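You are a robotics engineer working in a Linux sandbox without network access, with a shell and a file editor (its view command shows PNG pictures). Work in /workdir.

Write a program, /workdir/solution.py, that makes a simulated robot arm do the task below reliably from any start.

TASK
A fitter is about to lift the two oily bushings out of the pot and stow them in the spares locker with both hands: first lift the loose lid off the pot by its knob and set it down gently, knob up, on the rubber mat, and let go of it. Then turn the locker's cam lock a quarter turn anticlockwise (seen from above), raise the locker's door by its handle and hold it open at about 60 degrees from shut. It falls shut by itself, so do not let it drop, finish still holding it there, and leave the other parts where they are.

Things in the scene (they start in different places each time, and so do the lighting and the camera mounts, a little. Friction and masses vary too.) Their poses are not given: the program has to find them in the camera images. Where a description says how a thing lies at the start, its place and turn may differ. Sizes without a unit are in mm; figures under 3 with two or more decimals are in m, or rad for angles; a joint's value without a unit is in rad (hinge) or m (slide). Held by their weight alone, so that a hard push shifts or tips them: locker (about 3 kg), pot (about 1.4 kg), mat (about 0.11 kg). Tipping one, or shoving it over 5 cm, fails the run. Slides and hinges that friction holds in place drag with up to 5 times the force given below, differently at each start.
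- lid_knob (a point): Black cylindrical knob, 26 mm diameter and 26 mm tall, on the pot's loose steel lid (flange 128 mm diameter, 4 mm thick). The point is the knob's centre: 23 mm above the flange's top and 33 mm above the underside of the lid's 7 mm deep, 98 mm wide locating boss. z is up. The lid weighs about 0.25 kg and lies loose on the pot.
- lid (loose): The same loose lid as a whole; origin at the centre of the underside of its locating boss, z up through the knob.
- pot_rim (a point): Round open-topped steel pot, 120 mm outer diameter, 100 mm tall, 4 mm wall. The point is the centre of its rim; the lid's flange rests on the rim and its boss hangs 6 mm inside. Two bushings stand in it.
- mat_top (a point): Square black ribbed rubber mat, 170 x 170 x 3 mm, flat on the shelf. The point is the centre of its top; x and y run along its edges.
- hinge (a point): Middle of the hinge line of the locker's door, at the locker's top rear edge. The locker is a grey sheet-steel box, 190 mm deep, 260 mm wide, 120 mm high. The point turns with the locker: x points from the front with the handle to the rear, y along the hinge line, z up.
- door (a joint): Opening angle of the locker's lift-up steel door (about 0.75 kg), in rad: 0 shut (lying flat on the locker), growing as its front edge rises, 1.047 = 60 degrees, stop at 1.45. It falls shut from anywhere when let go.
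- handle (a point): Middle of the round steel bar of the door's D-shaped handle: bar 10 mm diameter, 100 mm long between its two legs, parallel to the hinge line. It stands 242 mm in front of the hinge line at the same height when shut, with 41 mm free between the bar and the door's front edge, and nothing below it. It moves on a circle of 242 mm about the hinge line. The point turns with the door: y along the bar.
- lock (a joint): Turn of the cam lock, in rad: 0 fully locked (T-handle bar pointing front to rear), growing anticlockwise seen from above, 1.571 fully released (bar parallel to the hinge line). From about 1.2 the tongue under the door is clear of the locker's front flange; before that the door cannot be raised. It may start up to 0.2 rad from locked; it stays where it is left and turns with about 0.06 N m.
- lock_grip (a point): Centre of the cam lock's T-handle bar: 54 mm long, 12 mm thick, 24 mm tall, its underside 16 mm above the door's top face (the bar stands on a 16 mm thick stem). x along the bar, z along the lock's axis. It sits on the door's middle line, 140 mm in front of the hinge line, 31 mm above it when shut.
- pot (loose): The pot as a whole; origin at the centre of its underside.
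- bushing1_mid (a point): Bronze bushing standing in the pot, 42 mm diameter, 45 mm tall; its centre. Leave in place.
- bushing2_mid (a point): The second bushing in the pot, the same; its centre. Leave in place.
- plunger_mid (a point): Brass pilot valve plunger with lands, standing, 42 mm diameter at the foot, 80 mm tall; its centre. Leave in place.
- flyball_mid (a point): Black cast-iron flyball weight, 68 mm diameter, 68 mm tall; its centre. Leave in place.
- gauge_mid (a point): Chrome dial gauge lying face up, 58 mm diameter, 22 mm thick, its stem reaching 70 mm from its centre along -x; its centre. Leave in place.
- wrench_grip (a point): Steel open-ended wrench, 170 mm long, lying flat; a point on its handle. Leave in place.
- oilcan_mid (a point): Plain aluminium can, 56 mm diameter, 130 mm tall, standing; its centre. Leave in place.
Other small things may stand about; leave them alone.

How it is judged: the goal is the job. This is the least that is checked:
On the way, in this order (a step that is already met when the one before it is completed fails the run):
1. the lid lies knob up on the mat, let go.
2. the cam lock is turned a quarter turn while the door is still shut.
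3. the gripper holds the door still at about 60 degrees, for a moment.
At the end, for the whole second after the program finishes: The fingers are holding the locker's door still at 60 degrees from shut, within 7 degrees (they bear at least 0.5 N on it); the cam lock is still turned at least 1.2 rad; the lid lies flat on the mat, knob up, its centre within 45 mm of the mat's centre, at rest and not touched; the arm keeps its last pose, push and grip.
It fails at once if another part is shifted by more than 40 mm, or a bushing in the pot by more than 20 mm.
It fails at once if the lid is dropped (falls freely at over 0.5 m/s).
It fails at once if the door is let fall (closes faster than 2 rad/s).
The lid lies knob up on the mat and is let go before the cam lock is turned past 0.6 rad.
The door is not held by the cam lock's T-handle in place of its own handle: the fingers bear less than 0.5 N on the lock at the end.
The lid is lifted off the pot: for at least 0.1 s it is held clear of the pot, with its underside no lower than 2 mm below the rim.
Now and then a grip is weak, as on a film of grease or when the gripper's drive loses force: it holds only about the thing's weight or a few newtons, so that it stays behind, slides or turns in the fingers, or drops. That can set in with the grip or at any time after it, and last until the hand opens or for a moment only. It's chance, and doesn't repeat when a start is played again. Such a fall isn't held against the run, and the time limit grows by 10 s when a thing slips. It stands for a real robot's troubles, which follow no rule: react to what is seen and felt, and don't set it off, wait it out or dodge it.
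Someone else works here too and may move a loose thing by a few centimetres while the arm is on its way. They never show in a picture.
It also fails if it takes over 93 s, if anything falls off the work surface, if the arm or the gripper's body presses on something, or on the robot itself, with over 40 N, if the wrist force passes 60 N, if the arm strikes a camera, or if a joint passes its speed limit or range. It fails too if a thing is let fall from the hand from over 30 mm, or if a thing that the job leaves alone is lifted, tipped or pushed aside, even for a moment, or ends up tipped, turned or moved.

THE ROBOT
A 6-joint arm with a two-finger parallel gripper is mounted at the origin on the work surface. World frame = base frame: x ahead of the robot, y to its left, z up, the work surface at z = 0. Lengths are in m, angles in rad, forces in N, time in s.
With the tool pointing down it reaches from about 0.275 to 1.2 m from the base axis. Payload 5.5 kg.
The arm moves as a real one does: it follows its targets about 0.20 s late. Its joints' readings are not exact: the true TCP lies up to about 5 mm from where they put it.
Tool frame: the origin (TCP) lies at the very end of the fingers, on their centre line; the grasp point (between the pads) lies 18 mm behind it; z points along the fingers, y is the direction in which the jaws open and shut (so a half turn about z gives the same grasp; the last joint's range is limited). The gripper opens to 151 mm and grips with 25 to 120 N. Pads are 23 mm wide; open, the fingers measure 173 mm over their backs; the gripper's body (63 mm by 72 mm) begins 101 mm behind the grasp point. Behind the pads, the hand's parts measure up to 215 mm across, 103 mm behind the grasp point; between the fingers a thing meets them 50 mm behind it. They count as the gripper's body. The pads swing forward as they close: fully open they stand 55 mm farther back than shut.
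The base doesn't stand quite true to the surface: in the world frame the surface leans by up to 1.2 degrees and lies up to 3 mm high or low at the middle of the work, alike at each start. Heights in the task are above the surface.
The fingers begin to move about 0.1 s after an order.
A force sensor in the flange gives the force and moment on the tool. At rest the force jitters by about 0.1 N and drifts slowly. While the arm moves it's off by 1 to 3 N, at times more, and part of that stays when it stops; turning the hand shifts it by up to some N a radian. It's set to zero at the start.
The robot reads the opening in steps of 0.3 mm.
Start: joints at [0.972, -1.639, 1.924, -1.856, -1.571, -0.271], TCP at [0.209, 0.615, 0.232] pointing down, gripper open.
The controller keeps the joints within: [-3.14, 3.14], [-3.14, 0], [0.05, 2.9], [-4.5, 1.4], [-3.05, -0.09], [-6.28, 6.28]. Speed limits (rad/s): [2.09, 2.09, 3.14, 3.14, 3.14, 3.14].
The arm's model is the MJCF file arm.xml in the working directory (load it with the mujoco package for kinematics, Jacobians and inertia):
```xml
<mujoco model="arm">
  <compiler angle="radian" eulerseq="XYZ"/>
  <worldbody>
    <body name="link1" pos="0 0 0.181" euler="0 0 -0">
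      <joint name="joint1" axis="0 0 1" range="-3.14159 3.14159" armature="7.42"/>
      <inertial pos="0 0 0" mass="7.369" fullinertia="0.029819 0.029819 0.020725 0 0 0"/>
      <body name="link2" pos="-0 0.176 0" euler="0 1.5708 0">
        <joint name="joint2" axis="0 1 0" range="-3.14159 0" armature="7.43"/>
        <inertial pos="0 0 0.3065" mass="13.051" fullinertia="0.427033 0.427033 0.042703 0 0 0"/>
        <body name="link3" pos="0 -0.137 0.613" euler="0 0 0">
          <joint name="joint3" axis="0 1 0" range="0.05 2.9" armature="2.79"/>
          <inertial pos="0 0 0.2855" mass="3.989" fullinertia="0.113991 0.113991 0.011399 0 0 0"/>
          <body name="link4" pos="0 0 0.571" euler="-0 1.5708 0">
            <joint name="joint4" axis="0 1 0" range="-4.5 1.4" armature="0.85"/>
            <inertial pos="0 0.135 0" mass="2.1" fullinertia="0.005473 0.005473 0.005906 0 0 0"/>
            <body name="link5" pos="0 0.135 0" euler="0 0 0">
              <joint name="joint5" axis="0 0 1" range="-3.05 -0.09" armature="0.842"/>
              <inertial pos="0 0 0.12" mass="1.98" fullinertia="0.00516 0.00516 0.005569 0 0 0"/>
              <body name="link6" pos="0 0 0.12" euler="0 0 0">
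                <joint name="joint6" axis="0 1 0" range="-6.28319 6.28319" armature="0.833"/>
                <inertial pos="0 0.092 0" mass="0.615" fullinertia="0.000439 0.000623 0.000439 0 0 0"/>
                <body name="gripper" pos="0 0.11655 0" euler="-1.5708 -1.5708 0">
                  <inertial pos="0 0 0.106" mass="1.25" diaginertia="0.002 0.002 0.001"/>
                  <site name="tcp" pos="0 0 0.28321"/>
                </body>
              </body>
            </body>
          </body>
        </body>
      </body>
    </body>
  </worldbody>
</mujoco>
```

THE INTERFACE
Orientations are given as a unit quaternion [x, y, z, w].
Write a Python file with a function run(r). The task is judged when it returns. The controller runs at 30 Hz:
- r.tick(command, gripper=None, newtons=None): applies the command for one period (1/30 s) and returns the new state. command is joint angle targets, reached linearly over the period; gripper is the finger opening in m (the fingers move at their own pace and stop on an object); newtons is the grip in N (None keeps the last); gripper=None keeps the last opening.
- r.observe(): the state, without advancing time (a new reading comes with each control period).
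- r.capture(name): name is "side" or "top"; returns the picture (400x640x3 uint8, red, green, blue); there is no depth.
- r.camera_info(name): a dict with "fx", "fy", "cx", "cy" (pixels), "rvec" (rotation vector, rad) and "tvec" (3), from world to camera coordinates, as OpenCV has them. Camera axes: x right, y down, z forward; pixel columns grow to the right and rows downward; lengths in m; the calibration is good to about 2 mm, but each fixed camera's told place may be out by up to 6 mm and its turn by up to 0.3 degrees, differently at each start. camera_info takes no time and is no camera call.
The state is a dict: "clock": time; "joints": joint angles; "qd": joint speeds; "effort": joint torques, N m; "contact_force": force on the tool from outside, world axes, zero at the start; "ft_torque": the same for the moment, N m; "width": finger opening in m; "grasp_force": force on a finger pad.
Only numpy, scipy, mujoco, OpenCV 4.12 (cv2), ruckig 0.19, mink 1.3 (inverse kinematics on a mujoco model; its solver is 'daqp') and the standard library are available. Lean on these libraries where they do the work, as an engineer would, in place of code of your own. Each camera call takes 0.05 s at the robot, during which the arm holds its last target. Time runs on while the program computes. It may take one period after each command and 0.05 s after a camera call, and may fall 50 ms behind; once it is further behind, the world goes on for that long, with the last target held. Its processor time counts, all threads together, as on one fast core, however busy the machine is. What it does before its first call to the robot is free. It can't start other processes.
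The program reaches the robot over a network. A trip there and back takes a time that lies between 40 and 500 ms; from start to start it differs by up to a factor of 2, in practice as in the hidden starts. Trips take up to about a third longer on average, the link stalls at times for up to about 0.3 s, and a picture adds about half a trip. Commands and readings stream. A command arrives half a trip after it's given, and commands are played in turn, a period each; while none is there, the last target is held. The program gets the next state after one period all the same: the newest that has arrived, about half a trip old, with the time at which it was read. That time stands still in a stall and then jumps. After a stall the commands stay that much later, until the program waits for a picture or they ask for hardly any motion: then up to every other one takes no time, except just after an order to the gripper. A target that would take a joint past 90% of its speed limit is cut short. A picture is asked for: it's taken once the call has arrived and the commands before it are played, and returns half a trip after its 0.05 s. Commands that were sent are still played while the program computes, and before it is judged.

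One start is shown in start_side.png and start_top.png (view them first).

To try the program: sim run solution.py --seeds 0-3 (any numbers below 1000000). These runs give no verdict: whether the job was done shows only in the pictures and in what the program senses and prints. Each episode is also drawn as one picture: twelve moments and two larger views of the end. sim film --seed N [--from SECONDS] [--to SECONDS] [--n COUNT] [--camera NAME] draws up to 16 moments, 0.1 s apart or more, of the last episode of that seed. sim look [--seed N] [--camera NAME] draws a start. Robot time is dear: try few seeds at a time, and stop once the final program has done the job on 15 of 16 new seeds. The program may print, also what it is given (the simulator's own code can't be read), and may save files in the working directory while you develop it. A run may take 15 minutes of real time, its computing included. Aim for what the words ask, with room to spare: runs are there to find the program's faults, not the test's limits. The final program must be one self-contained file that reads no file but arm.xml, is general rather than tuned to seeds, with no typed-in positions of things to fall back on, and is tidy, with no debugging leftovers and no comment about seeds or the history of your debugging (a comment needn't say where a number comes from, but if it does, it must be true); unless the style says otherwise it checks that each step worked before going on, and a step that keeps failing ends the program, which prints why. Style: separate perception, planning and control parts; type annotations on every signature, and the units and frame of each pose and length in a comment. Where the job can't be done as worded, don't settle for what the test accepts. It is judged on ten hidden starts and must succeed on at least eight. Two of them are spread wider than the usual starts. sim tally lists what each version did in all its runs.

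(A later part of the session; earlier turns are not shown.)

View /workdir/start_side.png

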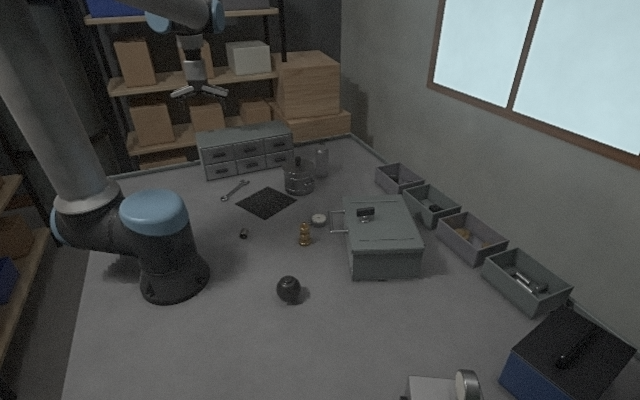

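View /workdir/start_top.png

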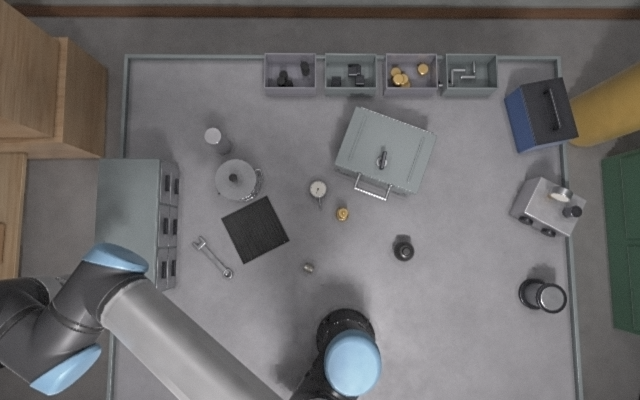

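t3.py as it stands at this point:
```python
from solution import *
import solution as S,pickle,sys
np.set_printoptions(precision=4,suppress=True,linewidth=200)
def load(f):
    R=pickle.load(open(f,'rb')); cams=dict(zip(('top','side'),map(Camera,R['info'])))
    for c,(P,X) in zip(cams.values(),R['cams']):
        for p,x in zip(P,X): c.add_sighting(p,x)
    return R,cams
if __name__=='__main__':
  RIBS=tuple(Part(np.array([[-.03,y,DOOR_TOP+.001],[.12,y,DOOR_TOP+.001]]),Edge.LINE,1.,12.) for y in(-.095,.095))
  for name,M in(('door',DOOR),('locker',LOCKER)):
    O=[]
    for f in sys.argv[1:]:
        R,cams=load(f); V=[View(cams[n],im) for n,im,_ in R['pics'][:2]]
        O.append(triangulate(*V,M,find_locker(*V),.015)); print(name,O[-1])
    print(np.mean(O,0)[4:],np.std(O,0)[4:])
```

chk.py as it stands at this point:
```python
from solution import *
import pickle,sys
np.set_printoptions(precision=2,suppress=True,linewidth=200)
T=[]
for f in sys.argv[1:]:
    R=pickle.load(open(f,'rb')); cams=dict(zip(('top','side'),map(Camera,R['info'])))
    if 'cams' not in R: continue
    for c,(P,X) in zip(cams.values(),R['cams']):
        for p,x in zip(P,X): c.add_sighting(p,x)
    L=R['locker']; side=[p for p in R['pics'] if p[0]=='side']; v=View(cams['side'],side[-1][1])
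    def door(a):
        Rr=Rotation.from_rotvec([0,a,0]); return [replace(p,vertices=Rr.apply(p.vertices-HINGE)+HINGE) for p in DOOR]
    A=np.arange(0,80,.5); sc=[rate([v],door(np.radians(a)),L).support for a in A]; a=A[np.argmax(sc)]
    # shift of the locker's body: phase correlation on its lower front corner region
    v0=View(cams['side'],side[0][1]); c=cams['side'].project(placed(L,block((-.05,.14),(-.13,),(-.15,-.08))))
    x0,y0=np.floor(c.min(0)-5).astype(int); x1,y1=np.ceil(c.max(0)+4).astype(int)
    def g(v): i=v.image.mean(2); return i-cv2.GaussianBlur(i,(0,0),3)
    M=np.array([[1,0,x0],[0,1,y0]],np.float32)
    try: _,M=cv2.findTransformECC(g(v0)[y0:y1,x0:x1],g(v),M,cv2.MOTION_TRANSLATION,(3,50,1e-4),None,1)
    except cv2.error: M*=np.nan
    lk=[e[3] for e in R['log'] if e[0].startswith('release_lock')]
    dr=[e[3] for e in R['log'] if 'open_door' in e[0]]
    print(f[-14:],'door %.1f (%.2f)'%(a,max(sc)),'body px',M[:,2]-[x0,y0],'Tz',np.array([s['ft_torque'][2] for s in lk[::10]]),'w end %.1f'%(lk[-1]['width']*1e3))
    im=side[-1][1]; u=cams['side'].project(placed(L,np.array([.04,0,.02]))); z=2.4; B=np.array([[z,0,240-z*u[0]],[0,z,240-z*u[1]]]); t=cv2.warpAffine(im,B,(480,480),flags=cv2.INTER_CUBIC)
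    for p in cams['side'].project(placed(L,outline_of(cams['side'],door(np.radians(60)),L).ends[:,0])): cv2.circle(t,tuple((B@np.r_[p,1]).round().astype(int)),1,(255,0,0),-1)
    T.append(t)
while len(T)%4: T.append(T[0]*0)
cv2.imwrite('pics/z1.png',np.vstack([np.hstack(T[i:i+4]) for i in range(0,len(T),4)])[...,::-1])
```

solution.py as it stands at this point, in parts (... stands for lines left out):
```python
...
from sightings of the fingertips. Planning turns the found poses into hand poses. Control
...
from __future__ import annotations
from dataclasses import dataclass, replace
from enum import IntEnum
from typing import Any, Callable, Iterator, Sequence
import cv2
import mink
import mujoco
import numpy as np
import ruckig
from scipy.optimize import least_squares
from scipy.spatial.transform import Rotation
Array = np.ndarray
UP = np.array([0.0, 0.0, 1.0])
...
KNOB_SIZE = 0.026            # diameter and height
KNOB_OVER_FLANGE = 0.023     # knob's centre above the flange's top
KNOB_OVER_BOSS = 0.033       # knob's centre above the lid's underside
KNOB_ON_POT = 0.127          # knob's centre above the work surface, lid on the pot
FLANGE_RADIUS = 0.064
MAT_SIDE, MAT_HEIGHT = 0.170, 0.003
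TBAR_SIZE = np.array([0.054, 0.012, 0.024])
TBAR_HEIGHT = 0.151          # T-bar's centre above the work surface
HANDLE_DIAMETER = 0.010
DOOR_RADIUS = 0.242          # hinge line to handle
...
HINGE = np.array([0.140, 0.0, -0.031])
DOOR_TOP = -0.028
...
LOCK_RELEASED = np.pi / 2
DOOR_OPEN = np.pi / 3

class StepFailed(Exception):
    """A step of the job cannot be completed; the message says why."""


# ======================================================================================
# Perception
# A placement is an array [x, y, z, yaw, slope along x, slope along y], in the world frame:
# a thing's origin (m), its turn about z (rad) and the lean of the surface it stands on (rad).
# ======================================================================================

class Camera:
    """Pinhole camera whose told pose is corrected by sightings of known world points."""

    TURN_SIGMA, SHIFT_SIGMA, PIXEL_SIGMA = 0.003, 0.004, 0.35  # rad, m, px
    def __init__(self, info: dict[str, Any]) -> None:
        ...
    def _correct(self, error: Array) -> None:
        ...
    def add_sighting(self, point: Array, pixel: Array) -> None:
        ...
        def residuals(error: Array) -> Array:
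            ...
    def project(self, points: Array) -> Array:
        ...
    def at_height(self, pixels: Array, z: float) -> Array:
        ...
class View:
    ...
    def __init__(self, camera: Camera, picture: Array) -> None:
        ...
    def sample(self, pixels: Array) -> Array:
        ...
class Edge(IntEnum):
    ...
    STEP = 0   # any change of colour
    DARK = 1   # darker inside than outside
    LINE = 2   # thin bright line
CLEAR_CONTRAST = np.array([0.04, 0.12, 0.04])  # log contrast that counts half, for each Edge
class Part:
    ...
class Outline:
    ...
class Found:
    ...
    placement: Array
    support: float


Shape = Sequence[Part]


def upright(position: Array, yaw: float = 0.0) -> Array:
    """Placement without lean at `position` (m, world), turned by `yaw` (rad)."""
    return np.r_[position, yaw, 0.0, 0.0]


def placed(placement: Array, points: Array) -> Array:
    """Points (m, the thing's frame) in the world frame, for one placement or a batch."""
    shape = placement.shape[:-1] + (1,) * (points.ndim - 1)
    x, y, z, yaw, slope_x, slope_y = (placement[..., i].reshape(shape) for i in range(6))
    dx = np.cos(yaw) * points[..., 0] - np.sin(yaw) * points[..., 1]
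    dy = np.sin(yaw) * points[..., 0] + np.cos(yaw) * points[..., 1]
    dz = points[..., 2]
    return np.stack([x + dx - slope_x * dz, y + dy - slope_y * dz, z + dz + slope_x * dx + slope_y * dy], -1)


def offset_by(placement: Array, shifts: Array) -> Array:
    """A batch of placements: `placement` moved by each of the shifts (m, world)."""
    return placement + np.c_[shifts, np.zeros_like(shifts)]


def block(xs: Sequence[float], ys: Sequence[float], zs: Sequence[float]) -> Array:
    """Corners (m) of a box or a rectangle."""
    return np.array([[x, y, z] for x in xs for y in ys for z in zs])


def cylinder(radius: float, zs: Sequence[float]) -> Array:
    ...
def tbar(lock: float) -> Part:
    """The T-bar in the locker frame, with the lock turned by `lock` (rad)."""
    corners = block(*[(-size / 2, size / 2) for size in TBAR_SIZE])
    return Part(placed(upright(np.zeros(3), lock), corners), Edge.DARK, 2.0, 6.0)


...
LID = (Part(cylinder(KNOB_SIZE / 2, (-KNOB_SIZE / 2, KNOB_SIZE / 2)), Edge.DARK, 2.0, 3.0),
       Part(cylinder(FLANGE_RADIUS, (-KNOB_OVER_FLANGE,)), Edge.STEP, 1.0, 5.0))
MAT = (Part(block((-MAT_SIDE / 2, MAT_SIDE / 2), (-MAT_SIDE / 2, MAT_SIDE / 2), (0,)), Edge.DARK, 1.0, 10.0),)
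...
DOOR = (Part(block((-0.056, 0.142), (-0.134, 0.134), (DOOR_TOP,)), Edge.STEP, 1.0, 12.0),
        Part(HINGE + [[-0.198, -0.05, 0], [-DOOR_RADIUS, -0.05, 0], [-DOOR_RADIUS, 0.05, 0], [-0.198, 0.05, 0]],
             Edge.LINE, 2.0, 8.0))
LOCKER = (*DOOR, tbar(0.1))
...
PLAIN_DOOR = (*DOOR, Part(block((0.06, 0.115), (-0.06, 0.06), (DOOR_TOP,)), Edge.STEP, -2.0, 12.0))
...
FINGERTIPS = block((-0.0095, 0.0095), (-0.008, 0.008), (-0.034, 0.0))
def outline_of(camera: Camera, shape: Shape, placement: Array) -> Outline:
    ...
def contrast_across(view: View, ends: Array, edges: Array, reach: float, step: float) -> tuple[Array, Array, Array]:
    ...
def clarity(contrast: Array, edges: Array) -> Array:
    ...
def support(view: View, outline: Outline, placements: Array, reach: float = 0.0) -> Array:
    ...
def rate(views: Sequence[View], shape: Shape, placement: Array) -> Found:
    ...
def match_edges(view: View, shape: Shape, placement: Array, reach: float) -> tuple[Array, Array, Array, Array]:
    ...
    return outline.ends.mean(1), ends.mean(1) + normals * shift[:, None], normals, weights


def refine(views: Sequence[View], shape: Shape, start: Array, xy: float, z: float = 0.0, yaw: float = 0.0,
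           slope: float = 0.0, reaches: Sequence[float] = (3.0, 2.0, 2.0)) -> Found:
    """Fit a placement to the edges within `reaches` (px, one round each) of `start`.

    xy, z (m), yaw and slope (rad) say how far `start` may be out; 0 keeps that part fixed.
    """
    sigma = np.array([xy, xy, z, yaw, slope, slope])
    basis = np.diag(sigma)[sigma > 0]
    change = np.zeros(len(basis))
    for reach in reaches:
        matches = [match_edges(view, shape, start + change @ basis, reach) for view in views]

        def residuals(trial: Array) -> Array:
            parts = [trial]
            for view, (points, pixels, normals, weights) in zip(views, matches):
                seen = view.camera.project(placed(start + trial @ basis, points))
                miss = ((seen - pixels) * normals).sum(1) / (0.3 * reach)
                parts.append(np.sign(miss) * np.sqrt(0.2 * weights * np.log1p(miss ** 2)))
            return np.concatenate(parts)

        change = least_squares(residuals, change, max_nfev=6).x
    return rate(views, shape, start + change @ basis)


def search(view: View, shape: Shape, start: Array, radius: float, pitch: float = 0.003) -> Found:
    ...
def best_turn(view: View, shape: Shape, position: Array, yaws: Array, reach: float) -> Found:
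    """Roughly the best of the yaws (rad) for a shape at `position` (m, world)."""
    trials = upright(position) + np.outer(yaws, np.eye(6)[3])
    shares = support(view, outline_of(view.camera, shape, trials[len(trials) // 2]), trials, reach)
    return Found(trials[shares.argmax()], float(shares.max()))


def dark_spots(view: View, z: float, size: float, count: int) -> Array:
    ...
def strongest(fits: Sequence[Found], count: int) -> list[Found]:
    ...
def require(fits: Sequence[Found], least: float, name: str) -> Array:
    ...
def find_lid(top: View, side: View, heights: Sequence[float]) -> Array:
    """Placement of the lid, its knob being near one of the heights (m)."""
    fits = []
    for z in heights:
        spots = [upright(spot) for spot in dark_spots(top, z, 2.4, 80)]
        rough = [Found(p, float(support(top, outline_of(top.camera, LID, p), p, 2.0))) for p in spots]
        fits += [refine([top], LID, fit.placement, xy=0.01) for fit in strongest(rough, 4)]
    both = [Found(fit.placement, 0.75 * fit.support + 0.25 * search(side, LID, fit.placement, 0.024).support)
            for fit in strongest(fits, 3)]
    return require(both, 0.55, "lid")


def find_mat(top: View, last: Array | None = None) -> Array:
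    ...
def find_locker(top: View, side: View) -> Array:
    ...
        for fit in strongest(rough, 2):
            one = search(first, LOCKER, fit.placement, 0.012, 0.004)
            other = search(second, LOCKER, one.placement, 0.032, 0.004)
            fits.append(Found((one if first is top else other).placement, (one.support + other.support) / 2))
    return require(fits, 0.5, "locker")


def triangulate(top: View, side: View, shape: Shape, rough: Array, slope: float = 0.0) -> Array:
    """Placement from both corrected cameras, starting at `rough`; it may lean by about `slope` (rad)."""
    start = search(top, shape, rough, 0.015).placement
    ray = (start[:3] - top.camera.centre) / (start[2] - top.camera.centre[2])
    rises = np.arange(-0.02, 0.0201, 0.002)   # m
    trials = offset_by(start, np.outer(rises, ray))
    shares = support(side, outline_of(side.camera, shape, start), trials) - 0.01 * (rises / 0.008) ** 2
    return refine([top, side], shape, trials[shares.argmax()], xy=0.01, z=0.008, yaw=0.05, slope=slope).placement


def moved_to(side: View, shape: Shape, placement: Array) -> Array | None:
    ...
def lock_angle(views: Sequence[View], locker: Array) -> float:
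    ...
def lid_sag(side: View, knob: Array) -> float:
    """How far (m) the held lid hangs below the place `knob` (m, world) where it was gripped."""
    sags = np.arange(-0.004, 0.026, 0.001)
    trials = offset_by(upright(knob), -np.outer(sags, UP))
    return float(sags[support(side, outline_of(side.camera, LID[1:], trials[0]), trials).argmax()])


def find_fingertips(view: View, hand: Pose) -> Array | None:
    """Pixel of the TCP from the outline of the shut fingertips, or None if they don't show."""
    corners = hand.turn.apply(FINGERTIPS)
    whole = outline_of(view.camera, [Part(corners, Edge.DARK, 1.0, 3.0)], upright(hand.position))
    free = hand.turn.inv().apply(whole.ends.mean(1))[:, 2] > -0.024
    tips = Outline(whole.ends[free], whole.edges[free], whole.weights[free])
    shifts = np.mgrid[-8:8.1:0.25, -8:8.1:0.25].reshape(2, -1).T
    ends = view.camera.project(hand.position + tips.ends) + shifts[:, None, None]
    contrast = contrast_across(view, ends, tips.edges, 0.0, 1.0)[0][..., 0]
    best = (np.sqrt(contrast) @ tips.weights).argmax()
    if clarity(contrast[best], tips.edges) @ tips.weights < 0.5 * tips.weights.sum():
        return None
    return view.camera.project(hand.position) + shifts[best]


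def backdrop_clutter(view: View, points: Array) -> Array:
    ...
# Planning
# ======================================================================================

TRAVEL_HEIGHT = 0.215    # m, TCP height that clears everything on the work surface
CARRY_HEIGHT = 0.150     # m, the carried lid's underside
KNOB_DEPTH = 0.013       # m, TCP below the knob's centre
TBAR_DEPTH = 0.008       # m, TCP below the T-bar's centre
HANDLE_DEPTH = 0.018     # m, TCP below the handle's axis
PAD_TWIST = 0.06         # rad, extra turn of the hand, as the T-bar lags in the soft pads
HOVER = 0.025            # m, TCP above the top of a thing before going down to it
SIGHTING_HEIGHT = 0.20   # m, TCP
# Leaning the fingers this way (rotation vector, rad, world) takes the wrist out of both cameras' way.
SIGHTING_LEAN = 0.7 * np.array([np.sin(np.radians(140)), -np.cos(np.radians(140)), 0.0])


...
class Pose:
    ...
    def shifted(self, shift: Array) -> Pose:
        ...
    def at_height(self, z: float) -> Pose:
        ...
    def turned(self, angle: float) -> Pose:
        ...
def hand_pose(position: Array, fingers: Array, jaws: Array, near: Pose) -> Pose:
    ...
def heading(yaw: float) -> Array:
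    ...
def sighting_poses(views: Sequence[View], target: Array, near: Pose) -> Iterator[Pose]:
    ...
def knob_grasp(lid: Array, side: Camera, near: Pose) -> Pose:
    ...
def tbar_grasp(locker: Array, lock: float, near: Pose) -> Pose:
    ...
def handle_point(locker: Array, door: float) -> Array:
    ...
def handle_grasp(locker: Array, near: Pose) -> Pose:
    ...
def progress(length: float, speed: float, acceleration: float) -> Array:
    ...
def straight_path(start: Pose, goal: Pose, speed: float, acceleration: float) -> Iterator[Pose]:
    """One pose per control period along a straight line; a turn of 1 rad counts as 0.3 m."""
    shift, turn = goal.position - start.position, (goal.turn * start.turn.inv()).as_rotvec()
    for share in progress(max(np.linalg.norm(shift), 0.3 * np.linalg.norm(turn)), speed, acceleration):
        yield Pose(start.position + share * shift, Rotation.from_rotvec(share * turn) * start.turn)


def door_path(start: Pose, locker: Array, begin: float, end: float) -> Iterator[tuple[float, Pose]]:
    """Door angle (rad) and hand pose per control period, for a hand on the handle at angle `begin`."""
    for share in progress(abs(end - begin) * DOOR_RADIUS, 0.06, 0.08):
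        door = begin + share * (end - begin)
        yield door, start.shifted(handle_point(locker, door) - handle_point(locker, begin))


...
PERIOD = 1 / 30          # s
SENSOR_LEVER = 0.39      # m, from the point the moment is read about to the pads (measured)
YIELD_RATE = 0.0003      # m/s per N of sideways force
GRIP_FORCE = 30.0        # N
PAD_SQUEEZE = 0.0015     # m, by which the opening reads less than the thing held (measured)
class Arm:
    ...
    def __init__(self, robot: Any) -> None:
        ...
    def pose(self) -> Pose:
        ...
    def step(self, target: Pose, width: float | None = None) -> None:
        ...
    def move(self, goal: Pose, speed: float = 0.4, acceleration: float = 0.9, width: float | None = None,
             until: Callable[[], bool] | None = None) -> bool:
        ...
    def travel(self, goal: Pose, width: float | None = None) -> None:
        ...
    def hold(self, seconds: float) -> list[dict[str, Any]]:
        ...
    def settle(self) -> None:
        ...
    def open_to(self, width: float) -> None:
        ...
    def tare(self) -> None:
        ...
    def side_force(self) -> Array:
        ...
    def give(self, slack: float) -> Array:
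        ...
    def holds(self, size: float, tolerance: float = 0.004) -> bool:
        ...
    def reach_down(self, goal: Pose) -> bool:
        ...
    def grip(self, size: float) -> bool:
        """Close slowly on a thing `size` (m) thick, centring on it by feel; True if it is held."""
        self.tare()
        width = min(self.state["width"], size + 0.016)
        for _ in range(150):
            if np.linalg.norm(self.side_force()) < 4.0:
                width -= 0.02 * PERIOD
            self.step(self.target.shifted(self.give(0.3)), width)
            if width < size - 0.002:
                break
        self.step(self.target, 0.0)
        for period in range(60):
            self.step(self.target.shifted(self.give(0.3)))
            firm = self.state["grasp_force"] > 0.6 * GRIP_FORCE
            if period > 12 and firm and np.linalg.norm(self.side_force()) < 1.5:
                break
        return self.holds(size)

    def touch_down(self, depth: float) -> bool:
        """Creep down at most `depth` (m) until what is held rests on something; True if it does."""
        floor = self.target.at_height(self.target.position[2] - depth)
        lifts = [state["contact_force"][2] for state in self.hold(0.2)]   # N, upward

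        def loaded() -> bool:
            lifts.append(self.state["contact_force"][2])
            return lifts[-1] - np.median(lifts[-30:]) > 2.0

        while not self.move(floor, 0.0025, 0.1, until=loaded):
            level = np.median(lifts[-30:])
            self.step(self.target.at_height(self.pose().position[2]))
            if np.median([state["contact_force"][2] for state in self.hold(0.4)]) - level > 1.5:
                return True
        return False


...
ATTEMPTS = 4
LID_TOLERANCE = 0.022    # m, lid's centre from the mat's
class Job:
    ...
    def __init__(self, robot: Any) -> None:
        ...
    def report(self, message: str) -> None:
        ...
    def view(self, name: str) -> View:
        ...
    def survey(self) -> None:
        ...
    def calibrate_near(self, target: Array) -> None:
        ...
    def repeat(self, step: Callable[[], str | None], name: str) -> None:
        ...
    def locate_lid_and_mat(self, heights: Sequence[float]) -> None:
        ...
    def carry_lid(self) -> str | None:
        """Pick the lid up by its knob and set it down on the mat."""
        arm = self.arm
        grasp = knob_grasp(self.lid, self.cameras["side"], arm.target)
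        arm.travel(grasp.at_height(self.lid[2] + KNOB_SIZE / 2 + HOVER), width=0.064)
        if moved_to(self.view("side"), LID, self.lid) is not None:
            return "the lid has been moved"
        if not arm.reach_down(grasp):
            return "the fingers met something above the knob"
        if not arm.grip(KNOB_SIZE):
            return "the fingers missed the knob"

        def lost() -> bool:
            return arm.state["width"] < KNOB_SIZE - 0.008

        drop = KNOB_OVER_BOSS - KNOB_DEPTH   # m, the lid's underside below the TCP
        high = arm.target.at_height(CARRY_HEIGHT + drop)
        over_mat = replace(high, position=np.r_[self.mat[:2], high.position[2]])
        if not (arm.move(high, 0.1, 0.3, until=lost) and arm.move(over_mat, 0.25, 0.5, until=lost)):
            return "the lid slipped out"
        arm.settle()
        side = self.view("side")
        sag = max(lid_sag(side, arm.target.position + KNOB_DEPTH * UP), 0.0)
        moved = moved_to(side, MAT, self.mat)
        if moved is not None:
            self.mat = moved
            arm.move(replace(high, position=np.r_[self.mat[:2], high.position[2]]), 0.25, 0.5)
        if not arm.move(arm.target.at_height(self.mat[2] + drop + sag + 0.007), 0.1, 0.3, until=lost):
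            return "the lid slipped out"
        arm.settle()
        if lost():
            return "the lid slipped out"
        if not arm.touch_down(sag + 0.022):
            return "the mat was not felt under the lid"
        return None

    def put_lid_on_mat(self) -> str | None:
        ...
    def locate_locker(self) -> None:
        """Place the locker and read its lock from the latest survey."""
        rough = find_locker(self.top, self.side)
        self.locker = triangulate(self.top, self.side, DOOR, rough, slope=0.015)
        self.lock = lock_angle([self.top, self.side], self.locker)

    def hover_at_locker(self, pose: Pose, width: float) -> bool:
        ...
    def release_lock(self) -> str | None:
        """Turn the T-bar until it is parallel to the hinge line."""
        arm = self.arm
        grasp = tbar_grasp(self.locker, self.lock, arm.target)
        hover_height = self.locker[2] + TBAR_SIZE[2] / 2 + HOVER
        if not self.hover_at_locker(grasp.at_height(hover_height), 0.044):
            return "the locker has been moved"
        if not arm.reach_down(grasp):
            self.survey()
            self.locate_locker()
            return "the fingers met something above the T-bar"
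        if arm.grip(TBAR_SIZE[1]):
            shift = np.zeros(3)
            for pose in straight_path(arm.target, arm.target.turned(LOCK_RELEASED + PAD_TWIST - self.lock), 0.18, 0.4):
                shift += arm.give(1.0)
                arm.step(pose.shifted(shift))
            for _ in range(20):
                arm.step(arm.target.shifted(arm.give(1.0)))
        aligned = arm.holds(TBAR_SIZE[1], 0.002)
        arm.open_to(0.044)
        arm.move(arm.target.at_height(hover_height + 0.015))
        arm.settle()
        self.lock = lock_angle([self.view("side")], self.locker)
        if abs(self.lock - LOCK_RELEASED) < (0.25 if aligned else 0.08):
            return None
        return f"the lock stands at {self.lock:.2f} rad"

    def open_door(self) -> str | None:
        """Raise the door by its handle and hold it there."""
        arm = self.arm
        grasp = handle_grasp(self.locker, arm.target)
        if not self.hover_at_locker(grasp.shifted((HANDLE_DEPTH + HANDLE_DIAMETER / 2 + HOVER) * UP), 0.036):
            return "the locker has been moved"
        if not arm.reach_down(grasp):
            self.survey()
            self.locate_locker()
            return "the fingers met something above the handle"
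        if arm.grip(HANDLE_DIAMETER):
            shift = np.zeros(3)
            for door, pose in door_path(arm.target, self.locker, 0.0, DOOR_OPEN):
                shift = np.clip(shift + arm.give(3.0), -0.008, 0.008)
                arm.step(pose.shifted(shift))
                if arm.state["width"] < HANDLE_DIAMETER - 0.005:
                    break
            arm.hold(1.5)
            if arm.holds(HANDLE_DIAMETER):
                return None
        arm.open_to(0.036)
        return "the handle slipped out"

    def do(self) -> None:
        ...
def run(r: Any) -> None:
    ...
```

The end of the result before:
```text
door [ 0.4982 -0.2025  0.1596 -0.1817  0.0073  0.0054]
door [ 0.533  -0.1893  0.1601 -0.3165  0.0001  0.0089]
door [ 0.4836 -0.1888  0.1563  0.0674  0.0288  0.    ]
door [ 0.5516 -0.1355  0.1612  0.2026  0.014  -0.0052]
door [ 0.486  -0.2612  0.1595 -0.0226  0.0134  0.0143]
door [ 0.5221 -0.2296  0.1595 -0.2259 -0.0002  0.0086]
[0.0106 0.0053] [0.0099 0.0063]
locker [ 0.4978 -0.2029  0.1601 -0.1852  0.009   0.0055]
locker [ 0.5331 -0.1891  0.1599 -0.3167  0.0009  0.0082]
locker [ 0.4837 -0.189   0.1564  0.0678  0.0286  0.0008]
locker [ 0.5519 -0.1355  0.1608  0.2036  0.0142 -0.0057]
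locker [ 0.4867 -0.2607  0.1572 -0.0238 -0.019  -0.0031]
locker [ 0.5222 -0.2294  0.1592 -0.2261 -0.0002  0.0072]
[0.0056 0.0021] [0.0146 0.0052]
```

```bash
cd /workdir; python - <<'E'
s=open('solution.py').read()
def rep(a,b):
    global s
    assert a in s,a
    s=s.replace(a,b)
def sec(a,b,new):
    global s
    i=s.index(a); j=s.index(b,i); s=s[:i]+new+s[j:]
sec("# A placement is an array","# =====","# A placement is an array [x, y, z, yaw]: a thing's origin (m) and turn about z (rad), world.\n")
sec("def upright(","def block(",'''def placed(placement: Array, points: Array) -> Array:
    """Points (m, the thing's frame) in the world frame, for one placement or a batch."""
    shape = placement.shape[:-1] + (1,) * (points.ndim - 1)
    x, y, z, yaw = (placement[..., i].reshape(shape) for i in range(4))
    cos, sin = np.cos(yaw), np.sin(yaw)
    return np.stack([x + cos * points[..., 0] - sin * points[..., 1],
                     y + sin * points[..., 0] + cos * points[..., 1], z + points[..., 2]], -1)


def offset_by(placement: Array, shifts: Array) -> Array:
    """A batch of placements: `placement` moved by each of the shifts (m, world)."""
    return placement + np.c_[shifts, np.zeros(len(shifts))]


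''')
rep("upright(np.zeros(3), lock)","np.array([0, 0, 0, lock])")
rep("           slope: float = 0.0, reaches","           reaches")
rep("xy, z (m), yaw and slope (rad)","xy, z (m) and yaw (rad)")
rep("[xy, xy, z, yaw, slope, slope]","[xy, xy, z, yaw]")
rep("upright(position) + np.outer(yaws, np.eye(6)[3])","np.c_[np.tile(position, (len(yaws), 1)), yaws]")
rep("upright(spot)","np.r_[spot, 0]");rep("upright(knob)","np.r_[knob, 0]");rep("upright(hand.position)","np.r_[hand.position, 0]")
rep("rough: Array, slope: float = 0.0)","rough: Array)");rep("starting at `rough`; it may lean by about `slope` (rad).","starting from the placement `rough`.")
rep(", slope=slope","");rep(", slope=0.015","")
rep("PAD_TWIST = 0.06 ","PAD_TWIST = 0.025")
rep("HANDLE_DEPTH = 0.018 ","HANDLE_DEPTH = 0.021 ")
sec("def door_path(","# =====",'''def door_path(start: Pose, locker: Array) -> Iterator[tuple[float, Pose]]:
    """Door angle (rad) and hand pose for each control period, from the grasp on the shut door's handle.

    The hand keeps pointing down, so the bar rolls down the front pad; the hand rises by that much more.
    """
    for share in progress(DOOR_OPEN * DOOR_RADIUS, 0.045, 0.05):
        door = share * DOOR_OPEN
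        rolled = door * HANDLE_DIAMETER / 2 * UP
        yield door, start.shifted(handle_point(locker, door) - handle_point(locker, 0.0) + rolled)


''')
rep('''    def touch_down(''','''    def turn_lock(self, angle: float) -> None:
        """Turn the gripped T-bar by `angle` (rad), letting the hand drift onto the lock's axis."""
        shift = np.zeros(3)   # m, world
        for pose in straight_path(self.target, self.target.turned(angle), 0.18, 0.4):
            shift += self.give(1.0)
            self.step(pose.shifted(shift))
        self.hold(0.5)

    def swing_door(self, locker: Array) -> None:
        """Lead the gripped handle along its arc, correcting the arc by feel; stops if the handle is lost."""
        rear = heading(locker[3])
        shift = np.zeros(3)   # m, world
        for door, pose in door_path(self.target, locker):
            give = self.give(0.8)
            # Once the door is on its way, a fore-and-aft force means that the arc is too high or low.
            steep = np.clip((door - 0.15) / 0.2, 0.0, 1.0)
            give -= steep * (give @ rear) * (rear + UP / np.tan(max(door, 0.15)))
            shift = np.clip(shift + give, -0.008, 0.008)
            self.step(pose.shifted(shift))
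            if self.state["width"] < HANDLE_DIAMETER / 2 - PAD_SQUEEZE:
                return
        self.hold(1.5)

    def touch_down(''')
sec("            shift = np.zeros(3)\n            for pose in straight_path(arm","        aligned","            arm.turn_lock(LOCK_RELEASED + PAD_TWIST - self.lock)\n")
sec("            shift = np.zeros(3)\n            for door, pose","            if arm.holds(HANDLE","            arm.swing_door(self.locker)\n")
rep("        self.step(self.target, 0.0)\n        for period","        self.step(self.target.shifted(0.0005 * UP), 0.0)   # the pads swing forward as they tighten\n        for period")
rep("floor, 0.0025, 0.1","floor, 0.002, 0.1");rep("drop + sag + 0.007","drop + sag + 0.009")
open('solution.py','w').write(s)
s=open('chk.py').read()
rep("e[0].startswith('release_lock')","'turn_lock' in e[0]")
rep("'w end %.1f'","'Fx',np.array([-(s['ft_torque'][1]-dr[0]['ft_torque'][1])/.39 for s in dr[::15]]).round(1),'w end %.1f'")
rep("'open_door' in e[0]]","'swing_door' in e[0] or 'tare' in e[0]]; dr=dr[-240:]")
rep("dr[0]['ft_torque'][1]","[e[3] for e in R['log'] if 'tare' in e[0]][-1]['ft_torque'][1]")
open('chk.py','w').write(s)
E
mkdir -p old; mv data/r_* old; cat solution.py devtail.py > dev.py; sim run dev.py --seeds 9-12 | grep -v -e find_fing -e 'moved_to None' -e triang; python chk.py data/r_*
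```

View /workdir/pics/z1.png

```text
seed 9: ran (58.36 s, 1.96 s of it while the program computed)
  peaks (forces smoothed over 0.04 s; joint_speed as a share of its limit): {'wrist_N': 9.61, 'joint_speed': 0.66}; upsets: ['mat was moved 22 mm at 13.2 s']
  printed:
             grip 10.9s True shift mm [ 0.0463 -0.0241  0.5   ] w 24.0 F 29.8
             lid_sag 0.001  (0.00s)
             moved_to [0.3117 0.3347 0.005  0.2014]  (0.04s)
             touch 22.3s True after mm 8.3
     25.7 s  lid onto the mat: done
             lock_angle 0.22  (0.30s)
             grip 36.8s True shift mm [ 0.4687 -0.9273  0.5   ] w 10.1 F 29.4
             lock_angle 1.46  (0.17s)
     41.9 s  releasing the lock: done
             grip 48.4s True shift mm [-0.2581 -0.3754  0.5   ] w 7.6 F 30.1
     56.6 s  opening the door: done
    data/r_5478526273.pkl
seed 10: ran (57.17 s, 1.75 s of it while the program computed)
  peaks (forces smoothed over 0.04 s; joint_speed as a share of its limit): {'wrist_N': 7.99, 'joint_speed': 0.69}
  printed:
             grip 11.1s True shift mm [ 0.0358 -0.0297  0.5   ] w 24.0 F 29.9
             lid_sag -0.003  (0.00s)
             touch 19.7s True after mm 4.5
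     23.7 s  lid onto the mat: done
             lock_angle 0.1  (0.23s)
             grip 35.2s True shift mm [ 0.0555 -0.794   0.5   ] w 10.1 F 29.8
             lock_angle 1.54  (0.13s)
     40.5 s  releasing the lock: done
             grip 47.2s True shift mm [0.5955 0.0652 0.5   ] w 7.6 F 29.8
     55.4 s  opening the door: done
    data/r_5476246293.pkl
seed 11: ran (57.08 s, 1.62 s of it while the program computed)
  peaks (forces smoothed over 0.04 s; joint_speed as a share of its limit): {'wrist_N': 8.8, 'joint_speed': 0.68}
  printed:
             grip 11.0s True shift mm [ 0.036  -0.0167  0.5   ] w 24.3 F 29.8
             lid_sag -0.003  (0.00s)
             touch 20.0s True after mm 5.2
     24.0 s  lid onto the mat: done
             lock_angle 0.13999999999999999  (0.19s)
             grip 35.2s True shift mm [0.3583 0.4684 0.5   ] w 9.8 F 29.6
             lock_angle 1.6199999999999999  (0.17s)
     40.5 s  releasing the lock: done
             grip 47.0s True shift mm [ 0.5293 -0.3279  0.5   ] w 7.6 F 30.0
     55.2 s  opening the door: done
    data/r_5477223653.pkl
seed 12: ran (31.48 s, 2.25 s of it while the program computed)
  peaks (forces smoothed over 0.04 s; joint_speed as a share of its limit): {'wrist_N': 2.36, 'joint_speed': 0.73}
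  printed:
             moved_to [ 0.3913  0.3173  0.1304 -0.0012]  (0.05s)
     10.2 s  lid onto the mat: the lid has been moved
             moved_to [ 0.3923  0.3208  0.1282 -0.0015]  (0.05s)
     16.4 s  lid onto the mat: the lid has been moved
             moved_to [ 0.3917  0.3189  0.1296 -0.0012]  (0.05s)
     22.7 s  lid onto the mat: the lid has been moved
             moved_to [ 0.3914  0.318   0.13   -0.0011]  (0.05s)
     28.9 s  lid onto the mat: the lid has been moved
    Stopped: lid onto the mat failed 4 times; the last time, the lid has been moved
    data/r_5439865841.pkl
seed 9 drawn, picture: /workdir/pics/film_28_9.png
seed 10 drawn, picture: /workdir/pics/film_28_10.png
seed 11 drawn, picture: /workdir/pics/film_28_11.png
seed 12 drawn, picture: /workdir/pics/film_28_12.png
4 run
Traceback (most recent call last):
  File "/workdir/chk.py", line 23, in <module>
    print(f[-14:],'door %.1f (%.2f)'%(a,max(sc)),'body px',M[:,2]-[x0,y0],'Tz',np.array([s['ft_torque'][2] for s in lk[::10]]),'Fx',np.array([-(s['ft_torque'][1]-[e[3] for e in R['log'] if 'tare' in e[0]][-1]['ft_torque'][1])/.39 for s in dr[::15]]).round(1),'w end %.1f'%(lk[-1]['width']*1e3))
                                                                                                                                                                                                                                                                                 ~~^^^^
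IndexError: list index out of range
```

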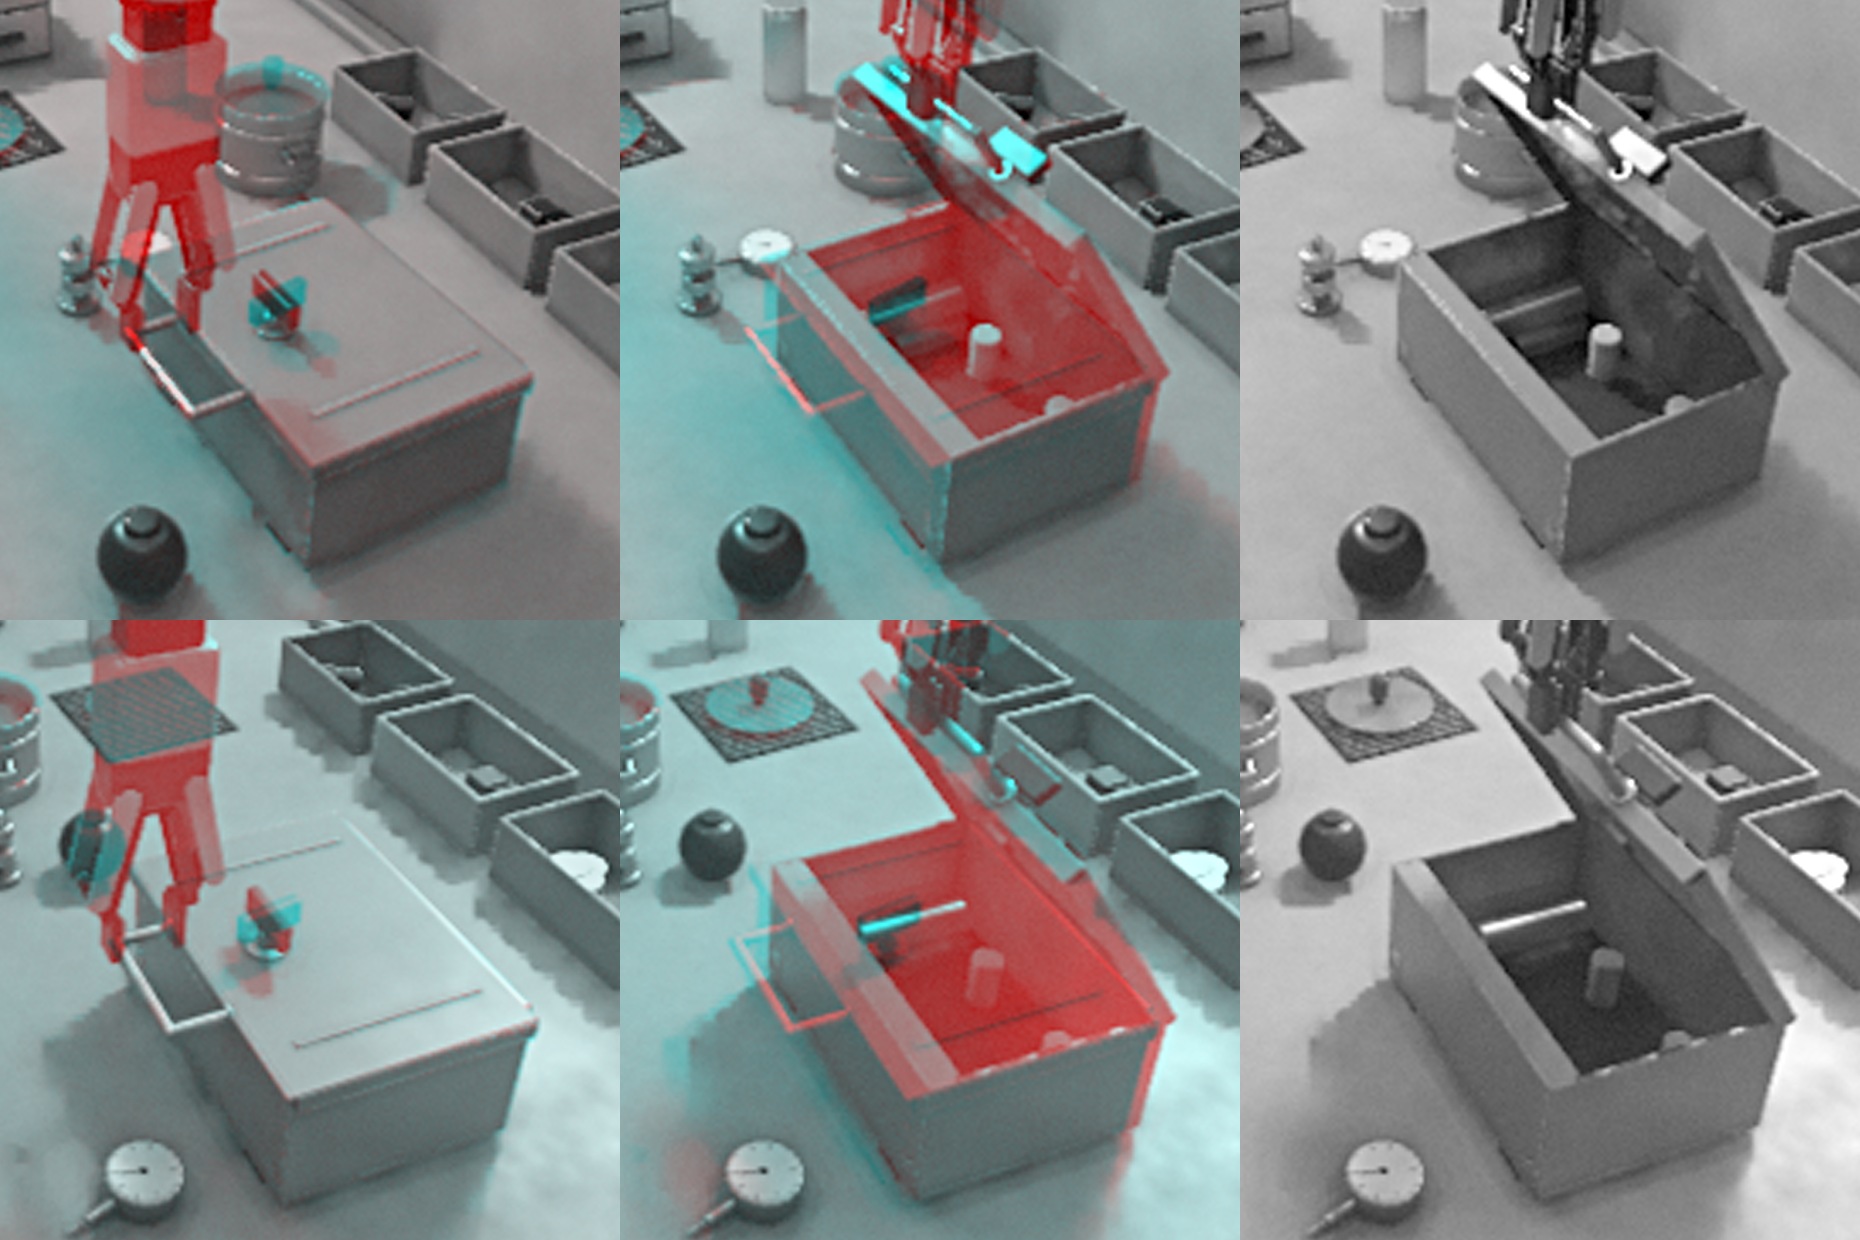

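```bash
cd /workdir; python chk.py data/r_547*; cat > t4.py <<'E'
from t3 import *
def draw(img,cam,parts,pose,z=9,size=460,col=(255,0,0)):
    c=cam.project(np.array(pose[:3])); A=np.array([[z,0,size/2-z*c[0]],[0,z,size/2-z*c[1]]])
    im=cv2.warpAffine(img,A,(size,size),flags=cv2.INTER_CUBIC)
    for p in cam.project(placed(pose,outline_of(cam,parts,pose).ends)).reshape(-1,2): cv2.circle(im,tuple(np.round((A@np.r_[p,1])*8).astype(int)),12,col,-1,cv2.LINE_AA,3)
    return im
if __name__=='__main__':
    R,cams=load(sys.argv[1]); C=R['calls']
    for c in C[:12]: print(c)
    lid=[c for c in C if c[0]=='triangulate'][0][2]; mv=[c for c in C if c[0]=='moved_to'][0]; im=R['pics'][mv[1]-1][1]
    cv2.imwrite('pics/z2.png',np.hstack([draw(R['pics'][0][1],cams['top'],LID,lid),draw(R['pics'][1][1],cams['side'],LID,lid),draw(im,cams['side'],LID,lid),draw(im,cams['side'],LID,mv[2])])[...,::-1])
E
python t4.py data/r_5439865841.pkl
```

View /workdir/pics/z1.png

View /workdir/pics/z2.png

```text
5476246293.pkl door 54.5 (0.78) body px [-0.53 -0.43] Tz [-0.33 -0.34 -0.33 -0.34 -0.34 -0.35 -0.33 -0.33 -0.33 -0.3  -0.51] Fx [-0.3  0.3 -4.1 -5.4 -4.9 -4.2 -2.9 -2.1 -1.7 -1.9 -1.9 -1.6 -1.8 -0.9 -0.9 -0.9] w end 10.1
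5477223653.pkl door 59.5 (0.66) body px [-0.42  0.65] Tz [ 0.09  0.04 -0.12 -0.12 -0.15 -0.14 -0.14 -0.14 -0.14 -0.12 -0.47] Fx [-1.3  0.6 -2.6 -4.2 -3.6 -4.  -3.  -2.2 -2.4 -2.6 -1.9 -1.7 -2.1 -1.7 -1.1 -1. ] w end 9.8
5478526273.pkl door 54.5 (0.72) body px [-0.22 -1.06] Tz [-0.1  -0.1  -0.11 -0.09 -0.08 -0.07 -0.06 -0.07 -0.05 -0.05 -0.32] Fx [-0.2  0.5 -4.2 -4.3 -3.9 -3.9 -3.5 -2.7 -2.3 -2.2 -2.  -1.9 -1.4 -0.8 -0.7 -0.8] w end 10.1
('find_fingertips', 3, array([239.0481, 175.5156]))
('find_fingertips', 4, array([318.0347, 143.4227]))
('triangulate', 4, array([ 0.4394,  0.3503,  0.1304, -0.001 ]))
('triangulate', 4, array([ 0.649 ,  0.1986, -0.0111,  1.3856]))
('moved_to', 5, array([ 0.3913,  0.3173,  0.1304, -0.0012]))
('triangulate', 7, array([ 0.4397,  0.3509,  0.1282, -0.001 ]))
('triangulate', 7, array([ 0.649 ,  0.1987, -0.0112,  1.3846]))
('moved_to', 8, array([ 0.3923,  0.3208,  0.1282, -0.0015]))
('triangulate', 10, array([ 0.4395,  0.3505,  0.1296, -0.0008]))
('triangulate', 10, array([ 0.649 ,  0.1987, -0.0111,  1.3853]))
('moved_to', 11, array([ 0.3917,  0.3189,  0.1296, -0.0012]))
('triangulate', 13, array([ 0.4395,  0.3504,  0.13  , -0.0006]))
```

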